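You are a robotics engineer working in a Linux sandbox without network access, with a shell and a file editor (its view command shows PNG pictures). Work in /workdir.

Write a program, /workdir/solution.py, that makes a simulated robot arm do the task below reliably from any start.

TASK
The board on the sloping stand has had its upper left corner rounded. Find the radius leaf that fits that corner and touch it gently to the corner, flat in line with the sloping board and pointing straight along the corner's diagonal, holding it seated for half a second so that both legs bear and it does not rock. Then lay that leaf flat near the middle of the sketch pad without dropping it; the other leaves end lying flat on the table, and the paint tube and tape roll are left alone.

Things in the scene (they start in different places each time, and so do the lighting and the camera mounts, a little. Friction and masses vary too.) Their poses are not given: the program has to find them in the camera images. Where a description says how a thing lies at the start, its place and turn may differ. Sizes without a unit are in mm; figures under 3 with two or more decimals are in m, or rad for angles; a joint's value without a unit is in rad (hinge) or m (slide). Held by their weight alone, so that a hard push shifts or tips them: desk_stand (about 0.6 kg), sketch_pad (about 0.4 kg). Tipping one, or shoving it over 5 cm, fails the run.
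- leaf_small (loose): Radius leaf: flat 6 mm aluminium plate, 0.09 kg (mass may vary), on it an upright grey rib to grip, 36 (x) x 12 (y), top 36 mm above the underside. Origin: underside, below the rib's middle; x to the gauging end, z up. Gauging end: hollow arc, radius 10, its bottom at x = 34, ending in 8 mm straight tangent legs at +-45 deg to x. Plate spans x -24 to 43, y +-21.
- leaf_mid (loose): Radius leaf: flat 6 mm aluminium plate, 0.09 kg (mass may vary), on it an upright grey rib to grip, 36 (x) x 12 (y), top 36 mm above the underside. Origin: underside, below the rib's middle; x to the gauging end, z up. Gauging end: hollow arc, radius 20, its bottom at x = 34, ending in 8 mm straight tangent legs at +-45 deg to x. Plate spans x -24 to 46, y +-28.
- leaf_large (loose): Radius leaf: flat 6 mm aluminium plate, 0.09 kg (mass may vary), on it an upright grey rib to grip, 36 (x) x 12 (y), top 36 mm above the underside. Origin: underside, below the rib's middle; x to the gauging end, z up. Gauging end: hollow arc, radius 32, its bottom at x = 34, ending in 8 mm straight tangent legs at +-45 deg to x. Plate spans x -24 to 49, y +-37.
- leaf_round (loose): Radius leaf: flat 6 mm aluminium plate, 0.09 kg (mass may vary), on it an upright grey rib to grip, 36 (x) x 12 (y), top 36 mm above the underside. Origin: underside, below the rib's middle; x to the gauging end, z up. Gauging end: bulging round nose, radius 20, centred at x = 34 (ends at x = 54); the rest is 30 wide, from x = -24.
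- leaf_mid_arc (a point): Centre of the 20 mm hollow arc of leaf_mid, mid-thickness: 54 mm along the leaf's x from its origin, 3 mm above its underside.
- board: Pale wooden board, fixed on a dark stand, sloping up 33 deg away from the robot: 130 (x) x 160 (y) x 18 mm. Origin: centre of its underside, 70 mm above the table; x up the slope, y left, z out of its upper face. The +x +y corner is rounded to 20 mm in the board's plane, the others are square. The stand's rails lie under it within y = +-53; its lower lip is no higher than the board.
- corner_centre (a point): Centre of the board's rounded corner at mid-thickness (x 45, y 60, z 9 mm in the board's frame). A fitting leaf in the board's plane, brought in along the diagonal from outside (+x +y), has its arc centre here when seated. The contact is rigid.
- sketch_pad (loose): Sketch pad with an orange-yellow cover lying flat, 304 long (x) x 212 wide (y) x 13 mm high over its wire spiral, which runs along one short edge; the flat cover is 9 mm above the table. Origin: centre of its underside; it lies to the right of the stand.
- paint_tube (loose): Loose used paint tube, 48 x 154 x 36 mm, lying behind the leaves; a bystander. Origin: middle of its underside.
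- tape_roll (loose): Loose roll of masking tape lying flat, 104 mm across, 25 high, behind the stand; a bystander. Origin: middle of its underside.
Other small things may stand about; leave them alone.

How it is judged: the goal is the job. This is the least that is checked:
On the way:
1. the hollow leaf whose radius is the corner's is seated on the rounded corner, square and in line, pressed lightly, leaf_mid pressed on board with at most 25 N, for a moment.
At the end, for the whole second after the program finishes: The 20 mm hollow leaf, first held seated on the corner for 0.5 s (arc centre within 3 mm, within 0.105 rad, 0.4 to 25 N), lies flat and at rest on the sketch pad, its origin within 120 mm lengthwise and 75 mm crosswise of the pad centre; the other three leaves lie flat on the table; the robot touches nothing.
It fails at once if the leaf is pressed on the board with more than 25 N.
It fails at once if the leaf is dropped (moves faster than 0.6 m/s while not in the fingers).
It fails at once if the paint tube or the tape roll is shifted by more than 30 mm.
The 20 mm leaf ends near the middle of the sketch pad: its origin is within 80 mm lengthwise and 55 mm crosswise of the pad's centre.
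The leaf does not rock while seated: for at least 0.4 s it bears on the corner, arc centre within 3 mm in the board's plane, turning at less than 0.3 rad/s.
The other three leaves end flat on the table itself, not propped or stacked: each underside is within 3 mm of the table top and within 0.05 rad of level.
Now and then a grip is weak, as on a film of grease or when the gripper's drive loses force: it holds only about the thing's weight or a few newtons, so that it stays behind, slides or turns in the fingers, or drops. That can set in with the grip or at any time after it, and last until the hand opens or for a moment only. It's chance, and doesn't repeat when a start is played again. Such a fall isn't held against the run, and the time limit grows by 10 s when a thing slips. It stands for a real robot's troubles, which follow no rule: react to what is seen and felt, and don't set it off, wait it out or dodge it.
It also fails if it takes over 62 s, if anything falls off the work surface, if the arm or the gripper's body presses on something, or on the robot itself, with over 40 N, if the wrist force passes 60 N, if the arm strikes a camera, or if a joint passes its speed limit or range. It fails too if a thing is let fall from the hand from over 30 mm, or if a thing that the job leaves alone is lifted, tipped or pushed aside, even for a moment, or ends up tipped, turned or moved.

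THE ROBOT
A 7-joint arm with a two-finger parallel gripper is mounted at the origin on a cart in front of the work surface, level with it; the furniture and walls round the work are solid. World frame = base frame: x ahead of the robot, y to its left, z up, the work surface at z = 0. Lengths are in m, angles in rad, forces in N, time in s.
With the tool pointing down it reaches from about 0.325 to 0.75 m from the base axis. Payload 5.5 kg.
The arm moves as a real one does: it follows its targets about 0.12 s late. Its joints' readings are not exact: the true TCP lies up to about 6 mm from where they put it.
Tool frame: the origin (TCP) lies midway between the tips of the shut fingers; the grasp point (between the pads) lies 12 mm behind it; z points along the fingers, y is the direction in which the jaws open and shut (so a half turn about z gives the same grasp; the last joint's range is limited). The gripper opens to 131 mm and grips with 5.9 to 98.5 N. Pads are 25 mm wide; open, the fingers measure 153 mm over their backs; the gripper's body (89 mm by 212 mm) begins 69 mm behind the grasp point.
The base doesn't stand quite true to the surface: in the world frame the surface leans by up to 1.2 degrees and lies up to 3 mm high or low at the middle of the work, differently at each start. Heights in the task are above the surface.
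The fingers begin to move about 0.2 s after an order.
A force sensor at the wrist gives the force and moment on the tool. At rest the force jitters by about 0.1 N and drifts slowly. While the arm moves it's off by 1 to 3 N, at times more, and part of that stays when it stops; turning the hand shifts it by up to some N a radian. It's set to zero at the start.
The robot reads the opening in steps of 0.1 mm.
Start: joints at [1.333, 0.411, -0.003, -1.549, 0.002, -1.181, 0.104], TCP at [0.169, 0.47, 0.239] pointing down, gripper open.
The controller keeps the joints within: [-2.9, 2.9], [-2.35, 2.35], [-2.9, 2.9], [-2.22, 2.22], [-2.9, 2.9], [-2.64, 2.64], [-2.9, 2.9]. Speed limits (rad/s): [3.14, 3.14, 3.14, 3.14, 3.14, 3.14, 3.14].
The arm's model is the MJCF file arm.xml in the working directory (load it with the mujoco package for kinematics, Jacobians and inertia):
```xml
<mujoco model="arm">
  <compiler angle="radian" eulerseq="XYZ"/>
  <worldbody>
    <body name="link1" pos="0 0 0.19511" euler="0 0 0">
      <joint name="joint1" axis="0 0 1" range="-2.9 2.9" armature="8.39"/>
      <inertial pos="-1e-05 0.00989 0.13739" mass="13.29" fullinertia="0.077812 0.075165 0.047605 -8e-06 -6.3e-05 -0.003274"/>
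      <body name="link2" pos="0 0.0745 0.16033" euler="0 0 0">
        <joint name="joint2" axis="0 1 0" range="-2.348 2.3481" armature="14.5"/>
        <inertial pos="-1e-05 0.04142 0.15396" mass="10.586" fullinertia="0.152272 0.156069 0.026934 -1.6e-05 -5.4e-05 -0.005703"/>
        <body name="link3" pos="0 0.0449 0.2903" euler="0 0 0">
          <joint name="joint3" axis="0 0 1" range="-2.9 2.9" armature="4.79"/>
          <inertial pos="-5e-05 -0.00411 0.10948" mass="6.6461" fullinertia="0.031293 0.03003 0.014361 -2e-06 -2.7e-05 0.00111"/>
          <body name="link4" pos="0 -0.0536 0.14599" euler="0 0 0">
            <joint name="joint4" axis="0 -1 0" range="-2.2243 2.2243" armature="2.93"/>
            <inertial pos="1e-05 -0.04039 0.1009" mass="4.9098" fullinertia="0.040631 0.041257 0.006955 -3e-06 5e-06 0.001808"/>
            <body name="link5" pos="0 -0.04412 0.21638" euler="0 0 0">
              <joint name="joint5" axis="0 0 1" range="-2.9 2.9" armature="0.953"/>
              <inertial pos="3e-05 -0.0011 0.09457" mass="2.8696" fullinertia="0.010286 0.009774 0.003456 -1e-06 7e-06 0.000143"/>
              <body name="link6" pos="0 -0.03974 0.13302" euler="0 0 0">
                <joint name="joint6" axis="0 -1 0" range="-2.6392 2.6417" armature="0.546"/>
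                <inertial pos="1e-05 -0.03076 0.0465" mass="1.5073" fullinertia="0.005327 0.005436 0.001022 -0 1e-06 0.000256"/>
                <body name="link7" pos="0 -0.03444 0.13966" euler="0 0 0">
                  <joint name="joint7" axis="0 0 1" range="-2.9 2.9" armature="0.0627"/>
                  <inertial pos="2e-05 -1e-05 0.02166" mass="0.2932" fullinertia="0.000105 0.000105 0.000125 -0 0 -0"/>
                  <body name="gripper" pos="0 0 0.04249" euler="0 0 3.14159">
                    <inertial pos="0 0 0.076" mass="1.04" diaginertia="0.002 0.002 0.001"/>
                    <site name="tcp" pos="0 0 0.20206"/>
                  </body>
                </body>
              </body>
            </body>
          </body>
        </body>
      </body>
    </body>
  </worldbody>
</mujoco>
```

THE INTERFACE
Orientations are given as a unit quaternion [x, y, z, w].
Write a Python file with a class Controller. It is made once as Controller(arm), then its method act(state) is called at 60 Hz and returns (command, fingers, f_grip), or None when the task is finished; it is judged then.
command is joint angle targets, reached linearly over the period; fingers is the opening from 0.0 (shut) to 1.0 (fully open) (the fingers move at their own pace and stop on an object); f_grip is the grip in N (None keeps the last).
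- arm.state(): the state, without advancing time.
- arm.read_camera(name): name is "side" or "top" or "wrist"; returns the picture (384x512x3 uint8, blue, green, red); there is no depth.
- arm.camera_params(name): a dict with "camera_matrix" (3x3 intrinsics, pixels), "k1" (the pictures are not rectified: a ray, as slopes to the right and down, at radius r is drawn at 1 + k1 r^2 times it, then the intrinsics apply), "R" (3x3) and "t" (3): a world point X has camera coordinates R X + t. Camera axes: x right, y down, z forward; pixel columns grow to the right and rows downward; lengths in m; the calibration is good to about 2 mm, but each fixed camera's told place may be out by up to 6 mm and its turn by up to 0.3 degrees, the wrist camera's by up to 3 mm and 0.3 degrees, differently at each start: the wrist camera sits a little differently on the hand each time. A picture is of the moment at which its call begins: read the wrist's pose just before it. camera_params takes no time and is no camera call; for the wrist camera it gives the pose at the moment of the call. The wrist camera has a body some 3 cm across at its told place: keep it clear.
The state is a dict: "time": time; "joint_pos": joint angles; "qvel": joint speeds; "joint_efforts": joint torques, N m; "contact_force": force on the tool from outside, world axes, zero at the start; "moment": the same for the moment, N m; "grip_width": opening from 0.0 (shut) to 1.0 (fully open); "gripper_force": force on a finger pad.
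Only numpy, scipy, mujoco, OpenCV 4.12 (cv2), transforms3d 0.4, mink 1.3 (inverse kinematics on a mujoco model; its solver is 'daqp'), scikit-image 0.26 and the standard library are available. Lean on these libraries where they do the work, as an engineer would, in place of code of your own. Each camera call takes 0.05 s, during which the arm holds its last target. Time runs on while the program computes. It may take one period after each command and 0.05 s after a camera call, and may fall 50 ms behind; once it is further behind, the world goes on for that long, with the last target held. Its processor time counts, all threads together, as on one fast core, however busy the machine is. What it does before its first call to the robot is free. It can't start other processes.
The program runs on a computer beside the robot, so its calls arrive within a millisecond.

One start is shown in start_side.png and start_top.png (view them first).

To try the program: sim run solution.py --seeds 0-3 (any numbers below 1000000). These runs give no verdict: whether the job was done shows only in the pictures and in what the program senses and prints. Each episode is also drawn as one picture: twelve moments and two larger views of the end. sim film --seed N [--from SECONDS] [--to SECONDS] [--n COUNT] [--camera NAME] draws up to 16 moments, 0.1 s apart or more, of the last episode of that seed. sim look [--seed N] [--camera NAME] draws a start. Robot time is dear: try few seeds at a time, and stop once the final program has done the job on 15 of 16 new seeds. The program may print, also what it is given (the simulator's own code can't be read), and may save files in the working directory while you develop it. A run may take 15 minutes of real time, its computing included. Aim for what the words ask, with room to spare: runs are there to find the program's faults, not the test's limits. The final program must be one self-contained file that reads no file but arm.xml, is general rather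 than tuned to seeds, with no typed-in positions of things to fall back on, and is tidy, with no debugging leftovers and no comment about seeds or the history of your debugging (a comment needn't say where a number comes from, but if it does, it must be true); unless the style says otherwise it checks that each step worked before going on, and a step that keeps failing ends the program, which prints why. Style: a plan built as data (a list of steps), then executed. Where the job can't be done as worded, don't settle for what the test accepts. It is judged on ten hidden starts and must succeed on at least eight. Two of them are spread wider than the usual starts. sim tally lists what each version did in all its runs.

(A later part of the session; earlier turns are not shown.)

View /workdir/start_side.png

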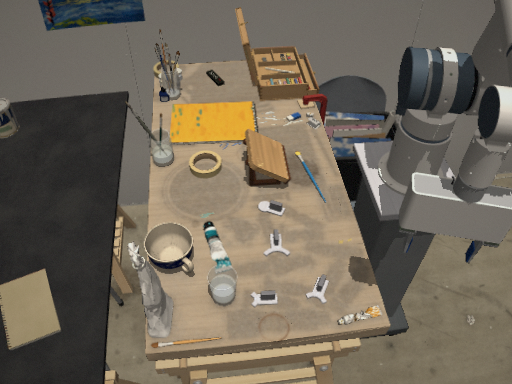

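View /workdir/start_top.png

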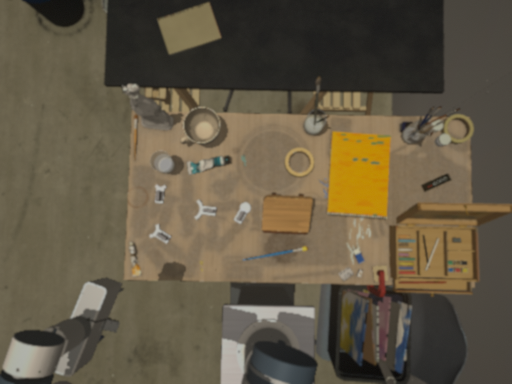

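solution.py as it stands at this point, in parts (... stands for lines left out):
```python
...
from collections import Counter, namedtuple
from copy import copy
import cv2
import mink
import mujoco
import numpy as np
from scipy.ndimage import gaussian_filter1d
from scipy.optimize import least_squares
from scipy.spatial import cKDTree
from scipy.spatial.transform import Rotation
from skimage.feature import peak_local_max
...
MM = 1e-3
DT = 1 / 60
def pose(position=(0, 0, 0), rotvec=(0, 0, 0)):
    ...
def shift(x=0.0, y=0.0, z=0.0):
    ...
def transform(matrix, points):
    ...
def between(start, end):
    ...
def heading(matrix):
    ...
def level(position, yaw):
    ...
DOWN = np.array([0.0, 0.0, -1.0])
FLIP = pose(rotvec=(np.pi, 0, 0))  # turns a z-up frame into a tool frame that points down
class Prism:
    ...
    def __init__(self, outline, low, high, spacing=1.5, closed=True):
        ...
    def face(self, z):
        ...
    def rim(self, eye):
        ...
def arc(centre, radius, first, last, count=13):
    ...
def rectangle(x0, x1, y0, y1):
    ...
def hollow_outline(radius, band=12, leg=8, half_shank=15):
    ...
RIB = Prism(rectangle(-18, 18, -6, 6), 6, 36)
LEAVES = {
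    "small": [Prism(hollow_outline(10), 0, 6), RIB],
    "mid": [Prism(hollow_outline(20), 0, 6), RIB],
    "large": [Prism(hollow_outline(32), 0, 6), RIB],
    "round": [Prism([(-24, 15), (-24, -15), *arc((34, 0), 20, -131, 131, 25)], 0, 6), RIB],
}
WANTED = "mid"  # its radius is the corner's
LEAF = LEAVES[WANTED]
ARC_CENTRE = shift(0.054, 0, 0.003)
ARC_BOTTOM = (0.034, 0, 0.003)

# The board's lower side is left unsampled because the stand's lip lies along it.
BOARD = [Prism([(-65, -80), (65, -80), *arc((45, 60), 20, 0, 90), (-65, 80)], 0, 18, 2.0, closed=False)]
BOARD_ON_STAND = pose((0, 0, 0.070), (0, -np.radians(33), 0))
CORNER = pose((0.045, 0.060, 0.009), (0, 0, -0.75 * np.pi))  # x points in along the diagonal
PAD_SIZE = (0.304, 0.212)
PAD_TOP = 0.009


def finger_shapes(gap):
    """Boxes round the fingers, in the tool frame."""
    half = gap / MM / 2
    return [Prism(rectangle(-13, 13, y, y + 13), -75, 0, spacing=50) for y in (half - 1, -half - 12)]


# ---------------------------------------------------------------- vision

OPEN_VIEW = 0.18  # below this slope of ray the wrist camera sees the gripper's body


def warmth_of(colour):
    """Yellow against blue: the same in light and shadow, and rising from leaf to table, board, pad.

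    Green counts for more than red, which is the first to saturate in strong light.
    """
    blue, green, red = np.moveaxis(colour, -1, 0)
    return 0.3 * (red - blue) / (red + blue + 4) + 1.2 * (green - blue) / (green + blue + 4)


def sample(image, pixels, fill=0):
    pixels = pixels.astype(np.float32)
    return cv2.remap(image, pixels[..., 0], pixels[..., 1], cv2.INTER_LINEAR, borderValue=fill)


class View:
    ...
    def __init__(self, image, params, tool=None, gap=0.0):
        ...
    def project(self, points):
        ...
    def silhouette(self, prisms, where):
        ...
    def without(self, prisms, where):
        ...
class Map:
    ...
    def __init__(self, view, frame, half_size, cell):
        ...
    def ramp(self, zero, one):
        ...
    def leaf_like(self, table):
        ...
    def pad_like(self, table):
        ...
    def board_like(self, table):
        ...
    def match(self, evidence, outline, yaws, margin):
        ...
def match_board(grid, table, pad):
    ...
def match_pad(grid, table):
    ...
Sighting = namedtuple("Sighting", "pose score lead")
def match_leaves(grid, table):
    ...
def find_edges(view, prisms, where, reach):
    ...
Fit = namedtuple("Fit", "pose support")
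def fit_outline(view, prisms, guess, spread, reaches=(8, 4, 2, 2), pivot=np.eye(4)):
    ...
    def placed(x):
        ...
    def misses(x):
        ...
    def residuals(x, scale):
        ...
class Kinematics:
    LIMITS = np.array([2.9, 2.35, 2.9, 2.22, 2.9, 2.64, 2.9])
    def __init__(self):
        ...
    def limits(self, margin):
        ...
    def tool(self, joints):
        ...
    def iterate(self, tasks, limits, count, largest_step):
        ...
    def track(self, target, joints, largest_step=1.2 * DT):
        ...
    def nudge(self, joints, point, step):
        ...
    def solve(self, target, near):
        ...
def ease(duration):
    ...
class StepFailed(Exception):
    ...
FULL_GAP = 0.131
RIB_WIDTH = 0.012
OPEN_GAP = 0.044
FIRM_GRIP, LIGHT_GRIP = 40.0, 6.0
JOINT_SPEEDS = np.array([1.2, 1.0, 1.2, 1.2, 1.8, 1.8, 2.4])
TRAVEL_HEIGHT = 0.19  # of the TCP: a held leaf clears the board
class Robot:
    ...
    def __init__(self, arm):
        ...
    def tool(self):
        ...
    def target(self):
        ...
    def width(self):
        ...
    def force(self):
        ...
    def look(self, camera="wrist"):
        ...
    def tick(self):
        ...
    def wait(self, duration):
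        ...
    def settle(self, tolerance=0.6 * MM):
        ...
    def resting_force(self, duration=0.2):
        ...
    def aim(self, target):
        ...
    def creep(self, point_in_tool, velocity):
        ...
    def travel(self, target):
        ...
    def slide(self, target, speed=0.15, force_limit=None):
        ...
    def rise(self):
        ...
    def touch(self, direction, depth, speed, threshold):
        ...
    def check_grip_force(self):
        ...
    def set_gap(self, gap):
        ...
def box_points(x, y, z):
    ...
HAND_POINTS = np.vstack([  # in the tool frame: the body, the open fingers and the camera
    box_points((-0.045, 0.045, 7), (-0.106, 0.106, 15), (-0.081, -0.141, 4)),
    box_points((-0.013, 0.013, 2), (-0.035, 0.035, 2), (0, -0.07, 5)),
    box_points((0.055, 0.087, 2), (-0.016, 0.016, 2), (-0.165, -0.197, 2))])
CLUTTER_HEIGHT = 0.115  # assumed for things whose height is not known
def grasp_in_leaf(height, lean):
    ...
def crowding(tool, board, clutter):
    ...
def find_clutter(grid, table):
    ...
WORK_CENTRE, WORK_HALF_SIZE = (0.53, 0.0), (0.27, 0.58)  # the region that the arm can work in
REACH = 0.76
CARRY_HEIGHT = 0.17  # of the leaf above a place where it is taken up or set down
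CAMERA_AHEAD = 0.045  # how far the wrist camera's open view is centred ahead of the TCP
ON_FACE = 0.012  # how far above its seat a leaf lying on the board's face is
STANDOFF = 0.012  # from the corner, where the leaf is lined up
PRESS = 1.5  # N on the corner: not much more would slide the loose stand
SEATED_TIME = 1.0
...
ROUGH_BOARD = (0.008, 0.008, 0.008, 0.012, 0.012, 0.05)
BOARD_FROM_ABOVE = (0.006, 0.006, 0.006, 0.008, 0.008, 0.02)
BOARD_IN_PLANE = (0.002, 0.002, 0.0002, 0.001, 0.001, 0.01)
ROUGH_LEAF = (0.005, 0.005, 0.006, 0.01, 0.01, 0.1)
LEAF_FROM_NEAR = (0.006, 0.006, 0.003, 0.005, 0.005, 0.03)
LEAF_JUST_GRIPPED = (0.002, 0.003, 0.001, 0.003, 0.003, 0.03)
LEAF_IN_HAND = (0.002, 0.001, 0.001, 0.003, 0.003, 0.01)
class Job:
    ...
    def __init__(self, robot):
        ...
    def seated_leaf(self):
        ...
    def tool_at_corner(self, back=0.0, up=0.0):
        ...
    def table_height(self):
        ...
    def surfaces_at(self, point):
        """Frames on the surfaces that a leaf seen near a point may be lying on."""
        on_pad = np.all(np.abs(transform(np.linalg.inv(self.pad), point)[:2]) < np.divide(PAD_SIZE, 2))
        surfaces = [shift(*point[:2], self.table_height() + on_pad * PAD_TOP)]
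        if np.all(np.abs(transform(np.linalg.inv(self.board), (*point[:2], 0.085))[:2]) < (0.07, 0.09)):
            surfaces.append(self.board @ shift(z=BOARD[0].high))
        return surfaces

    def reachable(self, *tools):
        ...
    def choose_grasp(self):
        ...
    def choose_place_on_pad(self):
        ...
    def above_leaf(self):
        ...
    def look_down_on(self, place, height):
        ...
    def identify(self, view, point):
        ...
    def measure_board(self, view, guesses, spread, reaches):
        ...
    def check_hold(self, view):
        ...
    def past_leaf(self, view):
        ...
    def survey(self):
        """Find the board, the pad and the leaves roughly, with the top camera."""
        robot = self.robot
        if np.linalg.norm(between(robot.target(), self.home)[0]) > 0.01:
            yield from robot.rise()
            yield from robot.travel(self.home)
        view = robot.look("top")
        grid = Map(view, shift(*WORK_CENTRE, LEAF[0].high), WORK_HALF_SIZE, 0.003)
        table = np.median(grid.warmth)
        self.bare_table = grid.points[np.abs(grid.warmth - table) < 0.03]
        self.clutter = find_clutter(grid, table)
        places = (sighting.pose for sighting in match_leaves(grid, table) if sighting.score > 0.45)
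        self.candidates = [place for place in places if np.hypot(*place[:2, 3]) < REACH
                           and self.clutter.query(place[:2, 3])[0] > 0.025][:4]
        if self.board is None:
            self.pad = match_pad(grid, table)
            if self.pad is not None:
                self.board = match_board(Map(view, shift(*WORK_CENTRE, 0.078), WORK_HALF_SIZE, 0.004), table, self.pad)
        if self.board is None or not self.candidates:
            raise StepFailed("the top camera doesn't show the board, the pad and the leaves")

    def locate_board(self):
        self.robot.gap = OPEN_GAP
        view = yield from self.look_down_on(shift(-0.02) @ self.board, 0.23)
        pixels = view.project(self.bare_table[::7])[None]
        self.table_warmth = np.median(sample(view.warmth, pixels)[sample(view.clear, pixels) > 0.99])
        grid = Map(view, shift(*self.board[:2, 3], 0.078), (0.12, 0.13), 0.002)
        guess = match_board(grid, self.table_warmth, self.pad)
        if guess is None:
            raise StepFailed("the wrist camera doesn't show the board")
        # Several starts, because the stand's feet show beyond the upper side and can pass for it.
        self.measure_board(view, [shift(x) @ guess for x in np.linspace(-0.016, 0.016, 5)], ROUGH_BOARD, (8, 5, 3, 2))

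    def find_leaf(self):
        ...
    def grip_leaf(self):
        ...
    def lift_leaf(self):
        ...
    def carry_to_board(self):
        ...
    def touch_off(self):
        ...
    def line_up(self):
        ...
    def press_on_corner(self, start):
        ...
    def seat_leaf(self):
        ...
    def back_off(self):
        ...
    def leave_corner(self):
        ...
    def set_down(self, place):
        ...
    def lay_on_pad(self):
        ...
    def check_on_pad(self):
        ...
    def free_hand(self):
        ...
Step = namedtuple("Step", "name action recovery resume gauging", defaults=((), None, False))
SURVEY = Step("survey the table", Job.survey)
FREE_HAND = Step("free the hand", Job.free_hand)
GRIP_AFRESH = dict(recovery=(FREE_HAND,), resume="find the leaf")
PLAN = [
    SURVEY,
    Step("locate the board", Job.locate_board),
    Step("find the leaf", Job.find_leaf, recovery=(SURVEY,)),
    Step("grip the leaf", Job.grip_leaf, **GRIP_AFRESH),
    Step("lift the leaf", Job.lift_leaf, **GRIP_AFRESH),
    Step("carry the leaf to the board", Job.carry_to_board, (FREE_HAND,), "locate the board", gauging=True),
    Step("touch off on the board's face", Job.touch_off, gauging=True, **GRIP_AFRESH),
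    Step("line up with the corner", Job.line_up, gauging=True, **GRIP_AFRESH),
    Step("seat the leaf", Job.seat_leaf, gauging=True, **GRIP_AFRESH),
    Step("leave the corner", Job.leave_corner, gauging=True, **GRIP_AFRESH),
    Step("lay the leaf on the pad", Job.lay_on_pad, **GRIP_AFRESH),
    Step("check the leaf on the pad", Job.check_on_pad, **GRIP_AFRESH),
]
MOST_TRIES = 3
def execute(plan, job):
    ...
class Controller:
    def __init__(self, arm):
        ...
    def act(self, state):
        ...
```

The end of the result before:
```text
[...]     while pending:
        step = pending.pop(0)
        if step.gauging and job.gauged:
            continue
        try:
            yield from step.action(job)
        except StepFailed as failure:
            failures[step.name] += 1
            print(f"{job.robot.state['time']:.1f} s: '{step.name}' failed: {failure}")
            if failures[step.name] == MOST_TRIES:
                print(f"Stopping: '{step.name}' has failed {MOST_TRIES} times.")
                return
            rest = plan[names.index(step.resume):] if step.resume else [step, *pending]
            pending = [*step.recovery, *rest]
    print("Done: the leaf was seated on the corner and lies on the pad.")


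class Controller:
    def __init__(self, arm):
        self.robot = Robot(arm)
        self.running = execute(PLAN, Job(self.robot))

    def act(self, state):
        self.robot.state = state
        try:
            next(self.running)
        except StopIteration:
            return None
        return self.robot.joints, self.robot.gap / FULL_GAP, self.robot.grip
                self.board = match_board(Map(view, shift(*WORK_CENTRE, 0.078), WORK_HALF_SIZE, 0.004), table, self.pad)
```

```bash
cd /workdir; python - <<'E'
s=open('solution.py').read()
def rep(a,b):
    global s
    assert s.count(a)==1,(s.count(a),a); s=s.replace(a,b)
rep("def sample(image, pixels, fill=0):","def sample(image, pixels):");rep(", borderValue=fill)",")")
rep("# below this slope of ray the wrist camera sees the gripper's body","# wrist camera rays that slope further down the picture may meet the gripper's body")
rep('''                self.board = match_board(Map(view, shift(*WORK_CENTRE, 0.078), WORK_HALF_SIZE, 0.004), table, self.pad)''','''                raised = Map(view, shift(*WORK_CENTRE, BOARD_HEIGHT), WORK_HALF_SIZE, 0.004)
                self.board = match_board(raised, table, self.pad)''')
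rep("self.board[:2, 3], 0.078)","self.board[:2, 3], BOARD_HEIGHT)")
rep("(*point[:2], 0.085)","(*point[:2], BOARD_HEIGHT)")
rep("CORNER = pose(","BOARD_HEIGHT = 0.078  # of its middle\nCORNER = pose(")
rep("        self.measure_board(view, [shift(x) @ guess for x in np.linspace(-0.016, 0.016, 5)], ROUGH_BOARD, (8, 5, 3, 2))","        guesses = [shift(x) @ guess for x in np.linspace(-0.016, 0.016, 5)]\n        self.measure_board(view, guesses, ROUGH_BOARD, (8, 5, 3, 2))")
open('solution.py','w').write(s)
E
sed -n 335,710p solution.py; sim run solution.py --seeds 132,100,139,9
```

```text

    def placed(x):
        return before @ pose(x[:3] * spread[:3], x[3:6] * spread[3:6]) @ after

    def misses(x):
        return np.sum((view.project(transform(placed(x), points)) - pixels) * normals, axis=1) + x[6] * spread[6]

    def residuals(x, scale):
        miss = misses(x) / scale
        return np.append(np.sign(miss) * np.sqrt(np.log1p(miss ** 2)), 1.5 * x)  # Cauchy loss, and the prior

    x = np.zeros(7)
    for reach in reaches:
        points, pixels, normals, searched = find_edges(view, prisms, placed(x), reach)
        if len(points) < 20:
            return Fit(guess, 0.0)
        x = least_squares(residuals, x, args=(reach / 4,), max_nfev=12, ftol=1e-4).x
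    return Fit(placed(x), np.sum(np.abs(misses(x)) < 0.8) / searched)


# ---------------------------------------------------------------- arm

class Kinematics:
    LIMITS = np.array([2.9, 2.35, 2.9, 2.22, 2.9, 2.64, 2.9])

    def __init__(self):
        self.model = mujoco.MjModel.from_xml_path("arm.xml")
        self.data = mujoco.MjData(self.model)
        self.configuration = mink.Configuration(self.model)
        self.task = mink.FrameTask("tcp", "site", position_cost=1.0, orientation_cost=0.3)
        self.posture = mink.PostureTask(self.model, cost=[0, 0, 0.01, 0, 0.01, 0, 0.003])
        self.posture.set_target(np.zeros(7))
        self.planning_limits, self.tracking_limits = self.limits(0.10), self.limits(0.03)

    def limits(self, margin):
        self.model.jnt_range[:] = np.outer(self.LIMITS - margin, (-1, 1))
        return [mink.ConfigurationLimit(self.model)]

    def tool(self, joints):
        self.data.qpos[:] = joints
        mujoco.mj_kinematics(self.model, self.data)
        matrix = np.eye(4)
        matrix[:3, :3], matrix[:3, 3] = self.data.site_xmat[0].reshape(3, 3), self.data.site_xpos[0]
        return matrix

    def iterate(self, tasks, limits, count, largest_step):
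        for _ in range(count):
            step = mink.solve_ik(self.configuration, tasks, 1.0, "daqp", 1e-4, limits=limits)
            size = np.abs(step).max()
            self.configuration.integrate_inplace(step * min(1, largest_step / (size + 1e-12)), 1.0)
            if size < 1e-4:
                break
        return self.configuration.q

    def track(self, target, joints, largest_step=1.2 * DT):
        """A step towards a nearby tool pose, by default one that a control period allows."""
        self.configuration.update(joints)
        self.task.set_target(mink.SE3.from_matrix(target))
        return self.iterate([self.task], self.tracking_limits, 2, largest_step)

    def nudge(self, joints, point, step):
        """The least joint motion that moves a point of the hand by a small step, whatever its turn."""
        self.tool(joints)
        mujoco.mj_comPos(self.model, self.data)
        jacobian = np.zeros((3, 7))
        mujoco.mj_jac(self.model, self.data, jacobian, None, point, self.model.body("gripper").id)
        return np.clip(joints + np.linalg.pinv(jacobian) @ step, 0.02 - self.LIMITS, self.LIMITS - 0.02)

    def solve(self, target, near):
        """Elbow-up joint angles for a tool pose, turning the wrist least from `near`, or None."""
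        self.task.set_target(mink.SE3.from_matrix(target))
        swing = np.arctan2(target[1, 3], target[0, 3])
        spins = swing - heading(target) + 2 * np.pi * np.array([-1, 0, 1])
        for spin in sorted(spins[np.abs(spins) < 3.6], key=lambda angle: abs(angle - near[6])):
            self.configuration.update(np.array([swing, 0.5, 0, -1.7, 0, -0.9, np.clip(spin, -2.7, 2.7)]))
            self.iterate([self.task, self.posture], self.planning_limits, 25, 0.3)
            joints = self.iterate([self.task], self.planning_limits, 15, 0.3)
            if np.linalg.norm(self.task.compute_error(self.configuration)) < 1e-3:
                return joints
        return None


def ease(duration):
    """Minimum-jerk progress from 0 to 1, one value per control period."""
    u = np.linspace(0, 1, int(np.ceil(duration / DT)) + 1)[1:]
    return u ** 3 * (10 - 15 * u + 6 * u ** 2)


class StepFailed(Exception):
    """A step's check didn't pass."""


FULL_GAP = 0.131
RIB_WIDTH = 0.012
OPEN_GAP = 0.044
FIRM_GRIP, LIGHT_GRIP = 40.0, 6.0
JOINT_SPEEDS = np.array([1.2, 1.0, 1.2, 1.2, 1.8, 1.8, 2.4])
TRAVEL_HEIGHT = 0.19  # of the TCP: a held leaf clears the board


class Robot:
    """Motion and sensing. The motions are generators that yield once per control period."""

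    def __init__(self, arm):
        self.arm = arm
        self.kinematics = Kinematics()
        self.state = arm.state()
        self.joints = np.array(self.state["joint_pos"])
        self.gap, self.grip = FULL_GAP, FIRM_GRIP
        self.holding = False
        self.lost_at = None  # where the hand was when the leaf left it

    def tool(self):
        return self.kinematics.tool(self.state["joint_pos"])

    def target(self):
        return self.kinematics.tool(self.joints)

    def width(self):
        return self.state["grip_width"] * FULL_GAP

    def force(self):
        return np.asarray(self.state["contact_force"])

    def look(self, camera="wrist"):
        self.state = self.arm.state()
        params = self.arm.camera_params(camera)
        return View(self.arm.read_camera(camera), params, self.tool() if camera == "wrist" else None, self.width())

    def tick(self):
        yield
        if self.holding and self.width() < RIB_WIDTH - 0.004:
            self.holding, self.lost_at = False, self.tool()
            raise StepFailed("the leaf has left the fingers")

    def wait(self, duration):
        for _ in range(round(duration / DT)):
            yield from self.tick()

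    def settle(self, tolerance=0.6 * MM):
        """Wait for the lagging arm to come to rest on its target."""
        for _ in range(round(1.0 / DT)):
            miss = np.linalg.norm(between(self.target(), self.tool())[0])
            if miss < tolerance and np.abs(self.state["qvel"]).max() < 0.012:
                return
            yield from self.tick()

    def resting_force(self, duration=0.2):
        readings = []
        for _ in range(round(duration / DT)):
            yield from self.tick()
            readings.append(self.force())
        return np.mean(readings, axis=0)

    def aim(self, target):
        self.joints = self.kinematics.track(target, self.joints)
        yield from self.tick()

    def creep(self, point_in_tool, velocity):
        """One period of slow motion in contact.

        The hand's turn is left free: holding it would have the wrist work against the big joints,
        which stick for longer, so that each reversal would begin with a push the wrong way.
        """
        self.joints = self.kinematics.nudge(self.joints, transform(self.target(), point_in_tool), velocity * DT)
        yield from self.tick()

    def travel(self, target):
        """A long move in joint space, kept from sagging below the lower of its two ends."""
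        start, end = self.joints, self.kinematics.solve(target, self.joints)
        if end is None:
            raise StepFailed(f"can't reach {np.round(target[:3, 3], 3)}")
        floor = min(self.target()[2, 3], target[2, 3])
        for u in ease(max(0.6, 1.875 * np.max(np.abs(end - start) / JOINT_SPEEDS))):
            self.joints = start + u * (end - start)
            raised = self.target()
            if raised[2, 3] < floor:
                raised[2, 3] = floor
                self.joints = self.kinematics.track(raised, self.joints, 0.2)
            yield from self.tick()

    def slide(self, target, speed=0.15, force_limit=None):
        """A straight move at a mean `speed`, which stops and fails on meeting `force_limit`."""
        start, before = self.target(), self.force()
        offset, turn = between(start, target)
        for u in ease(max(0.4, np.linalg.norm(offset) / speed, np.linalg.norm(turn) / 0.6)):
            yield from self.aim(start @ pose(u * offset, u * turn))
            if force_limit and np.linalg.norm(self.force() - before) > force_limit:
                self.joints = np.array(self.state["joint_pos"])
                raise StepFailed("met something on the way")
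        if np.linalg.norm(between(self.target(), target)[0]) > 2 * MM:
            raise StepFailed(f"can't reach {np.round(target[:3, 3], 3)}")

    def rise(self):
        tool = self.target()
        if tool[2, 3] < TRAVEL_HEIGHT - 0.005:
            yield from self.slide(shift(z=TRAVEL_HEIGHT - tool[2, 3]) @ tool)

    def touch(self, direction, depth, speed, threshold):
        """Move by at most `depth` until something pushes back; returns the tool's pose then, or None."""
        zero = yield from self.resting_force()
        start, pressed = self.target(), 0
        for gone in np.arange(0, depth, speed * DT):
            yield from self.aim(pose(gone * direction) @ start)
            pressed = pressed + 1 if (zero - self.force()) @ direction > threshold else 0
            if pressed == 2:
                tool = self.tool()
                yield from self.aim(pose((tool - start)[:3, 3] @ direction * direction) @ start)
                return tool
        return None

    def check_grip_force(self):
        if self.state["gripper_force"] < 0.6 * self.grip:
            raise StepFailed(f"the grip has weakened to {self.state['gripper_force']:.1f} N")

    def set_gap(self, gap):
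        """Order the fingers to a gap, and wait until they have stopped."""
        self.gap = gap
        yield from self.wait(0.3)
        for _ in range(15):
            before = self.width()
            yield from self.wait(0.1)
            if abs(self.width() - before) < 0.3 * MM:
                return


# ---------------------------------------------------------------- choosing the grasp

def box_points(x, y, z):
    return np.stack(np.meshgrid(*(np.linspace(*span) for span in (x, y, z))), -1).reshape(-1, 3)


HAND_POINTS = np.vstack([  # in the tool frame: the body, the open fingers and the camera
    box_points((-0.045, 0.045, 7), (-0.106, 0.106, 15), (-0.081, -0.141, 4)),
    box_points((-0.013, 0.013, 2), (-0.035, 0.035, 2), (0, -0.07, 5)),
    box_points((0.055, 0.087, 2), (-0.016, 0.016, 2), (-0.165, -0.197, 2))])
CLUTTER_HEIGHT = 0.115  # assumed for things whose height is not known


def grasp_in_leaf(height, lean):
    """Tool pose on the rib, camera over the gauging end, the hand leaning back by `lean`."""
    return pose((0.003, 0, height), (0, -lean, 0)) @ FLIP @ shift(z=0.012)


def crowding(tool, board, clutter):
    """How far the hand at `tool` intrudes on the room kept round the board and the clutter.

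    It is infinite if the hand would touch the board or its stand.
    """
    points = transform(tool, HAND_POINTS)
    local = transform(np.linalg.inv(board), points)
    beyond = np.c_[np.abs(local[:, :2]) - (0.065, 0.080), local[:, 2] - 0.018]
    from_board = np.linalg.norm(np.maximum(beyond, 0), axis=1) + np.minimum(beyond.max(axis=1), 0)
    if from_board.min() < 0.003:
        return np.inf
    aside = clutter.query(points[:, :2])[0] - 0.030
    from_clutter = np.maximum(aside, points[:, 2] - CLUTTER_HEIGHT)
    return 4 * max(0, 0.014 - from_board.min()) + max(0, -from_clutter.min())


def find_clutter(grid, table):
    """The places of grey things too broad to be a leaf or the paint tube, as a search tree."""
    disc = cv2.getStructuringElement(cv2.MORPH_ELLIPSE, (2 * round(0.024 / grid.cell) + 1,) * 2)
    broad = cv2.morphologyEx((grid.warmth < table - 0.045).astype(np.uint8), cv2.MORPH_OPEN, disc)
    return cKDTree(grid.points[broad > 0][:, :2])


# ---------------------------------------------------------------- the job

WORK_CENTRE, WORK_HALF_SIZE = (0.53, 0.0), (0.27, 0.58)  # the region that the arm can work in
REACH = 0.76
CARRY_HEIGHT = 0.17  # of the leaf above a place where it is taken up or set down
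CAMERA_AHEAD = 0.045  # how far the wrist camera's open view is centred ahead of the TCP
ON_FACE = 0.012  # how far above its seat a leaf lying on the board's face is
STANDOFF = 0.012  # from the corner, where the leaf is lined up
PRESS = 1.5  # N on the corner: not much more would slide the loose stand
SEATED_TIME = 1.0

# How far a guess may be out: three shifts and three turns.
ROUGH_BOARD = (0.008, 0.008, 0.008, 0.012, 0.012, 0.05)
BOARD_FROM_ABOVE = (0.006, 0.006, 0.006, 0.008, 0.008, 0.02)
BOARD_IN_PLANE = (0.002, 0.002, 0.0002, 0.001, 0.001, 0.01)
ROUGH_LEAF = (0.005, 0.005, 0.006, 0.01, 0.01, 0.1)
LEAF_FROM_NEAR = (0.006, 0.006, 0.003, 0.005, 0.005, 0.03)
LEAF_JUST_GRIPPED = (0.002, 0.003, 0.001, 0.003, 0.003, 0.03)
LEAF_IN_HAND = (0.002, 0.001, 0.001, 0.003, 0.003, 0.01)


class Job:
    """The steps of the plan, and what has been found out so far."""

    def __init__(self, robot):
        self.robot = robot
        self.home = robot.target()
        self.board = self.pad = self.clutter = None
        self.bare_table = None  # points of the table with nothing on them
        self.table_warmth = None  # as the wrist camera sees it
        self.candidates = []  # poses at which to look for the leaf
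        self.leaf = None  # where it lies, or last lay
        self.held = self.as_gripped = None  # the leaf in the tool's frame, now and at first
        self.gauged = False

    # ---- geometry

    def seated_leaf(self):
        return self.board @ CORNER @ np.linalg.inv(ARC_CENTRE)

    def tool_at_corner(self, back=0.0, up=0.0):
        return self.seated_leaf() @ shift(-back, 0, up) @ np.linalg.inv(self.held)

    def table_height(self):
        return self.board[2, 3] - BOARD_ON_STAND[2, 3]

    def surfaces_at(self, point):
        """Frames on the surfaces that a leaf seen near a point may be lying on."""
        on_pad = np.all(np.abs(transform(np.linalg.inv(self.pad), point)[:2]) < np.divide(PAD_SIZE, 2))
        surfaces = [shift(*point[:2], self.table_height() + on_pad * PAD_TOP)]
        if np.all(np.abs(transform(np.linalg.inv(self.board), (*point[:2], BOARD_HEIGHT))[:2]) < (0.07, 0.09)):
            surfaces.append(self.board @ shift(z=BOARD[0].high))
        return surfaces

    def reachable(self, *tools):
        return all(self.robot.kinematics.solve(tool, self.robot.joints) is not None for tool in tools)

    def choose_grasp(self):
        """The plainest grasp that keeps the hand clear and lets the arm reach the corner."""
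        options = []
        for height in (0.027, 0.032, 0.036):
            for lean in np.radians(np.arange(-30, 36, 5)):
                grasp = grasp_in_leaf(height, lean)
                cost = crowding(self.leaf @ grasp, self.board, self.clutter) + 0.015 * abs(lean) + 0.5 * height
                options.append((cost, grasp))
        for cost, grasp in sorted(options, key=lambda option: option[0]):
            needed = [self.leaf, self.above_leaf()]
            if not self.gauged:
                needed += [self.seated_leaf(), self.seated_leaf() @ shift(0.02, 0, 0.07)]
            if np.isfinite(cost) and self.reachable(*(leaf @ grasp for leaf in needed)):
                return grasp
        raise StepFailed("the hand can't get at the leaf's rib where it lies")

    def choose_place_on_pad(self):
        """The leaf's pose on the pad's middle, if possible across it, so that the hand stays over it."""
        turns = [heading(self.pad) + quarter * np.pi / 2 for quarter in range(4)]
        for yaw in sorted(turns, key=lambda yaw: (-round(abs(np.sin(yaw))), np.sin(yaw) + np.cos(yaw))):
            place = level((*self.pad[:2, 3], self.table_height() + PAD_TOP), yaw)
            tool = place @ np.linalg.inv(self.held)
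            if crowding(tool, self.board, self.clutter) < 0.02 and self.reachable(tool, shift(z=CARRY_HEIGHT) @ tool):
                return place
        raise StepFailed("the hand can't get to the middle of the pad")

    def above_leaf(self):
        return self.leaf @ shift(z=max(0.06, CARRY_HEIGHT - self.leaf[2, 3]))

    # ---- looking

    def look_down_on(self, place, height):
        """Take a picture from over a place, with the hand turned its way if the arm can do so."""
        robot = self.robot
        x, y = place[:2, 3]
        tool = level((x, y, height), heading(place)) @ shift(-CAMERA_AHEAD) @ FLIP
        if not self.reachable(tool):
            radius = np.clip(np.hypot(x, y) - CAMERA_AHEAD, 0.38, 0.66)
            tool = level((0, 0, height), np.arctan2(y, x)) @ shift(radius) @ FLIP
        yield from robot.rise()
        yield from robot.travel(tool)
        yield from robot.settle(2 * MM)
        return robot.look()

    def identify(self, view, point):
        """The pose of the wanted leaf if it lies flat near a point, else None."""
        for surface in self.surfaces_at(point):
            grid = Map(view, surface @ shift(z=LEAF[0].high), (0.10, 0.10), 0.0015)
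            for sighting in match_leaves(grid, self.table_warmth)[:2]:
                fits = {name: fit_outline(view, shape, sighting.pose, ROUGH_LEAF) for name, shape in LEAVES.items()}
                fit = fits.pop(WANTED)
                if fit.support > max(0.78, *(other.support for other in fits.values())):
seed 132: ran (52.32 s, 0.52 s of it while the program computed)
  peaks (forces smoothed over 0.04 s; joint_speed as a share of its limit): {'wrist_N': 38.01, 'joint_speed': 0.74}
  printed:
    Seated with 1.8 N, 0.1 mm off centre, 0.007 rad out of line.
    29.7 s: 'lay the leaf on the pad' failed: met something on the way
    31.3 s: 'free the hand' failed: met something on the way
    33.2 s: 'free the hand' failed: met something on the way
    Done: the leaf was seated on the corner and lies on the pad.
seed 100: ran (33.88 s, 0.45 s of it while the program computed)
  peaks (forces smoothed over 0.04 s; joint_speed as a share of its limit): {'wrist_N': 4.33, 'joint_speed': 0.75}
  printed:
    Seated with 1.5 N, 0.6 mm off centre, 0.009 rad out of line.
    Done: the leaf was seated on the corner and lies on the pad.
seed 139: ran (46.18 s, 0.51 s of it while the program computed)
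  peaks (forces smoothed over 0.04 s; joint_speed as a share of its limit): {'wrist_N': 6.35, 'joint_speed': 0.75}
  printed:
    8.7 s: 'lift the leaf' failed: the grip has weakened to 3.6 N
    Seated with 1.4 N, 0.3 mm off centre, 0.009 rad out of line.
    Done: the leaf was seated on the corner and lies on the pad.
seed 9: ran (33.43 s, 0.35 s of it while the program computed)
  peaks (forces smoothed over 0.04 s; joint_speed as a share of its limit): {'wrist_N': 3.75, 'joint_speed': 0.75}
  printed:
    Seated with 1.6 N, 0.2 mm off centre, 0.009 rad out of line.
    Done: the leaf was seated on the corner and lies on the pad.
seed 9 drawn, picture: /workdir/pics/film_33_9.png
seed 100 drawn, picture: /workdir/pics/film_33_100.png
seed 132 drawn, picture: /workdir/pics/film_33_132.png
seed 139 drawn, picture: /workdir/pics/film_33_139.png
4 run
```

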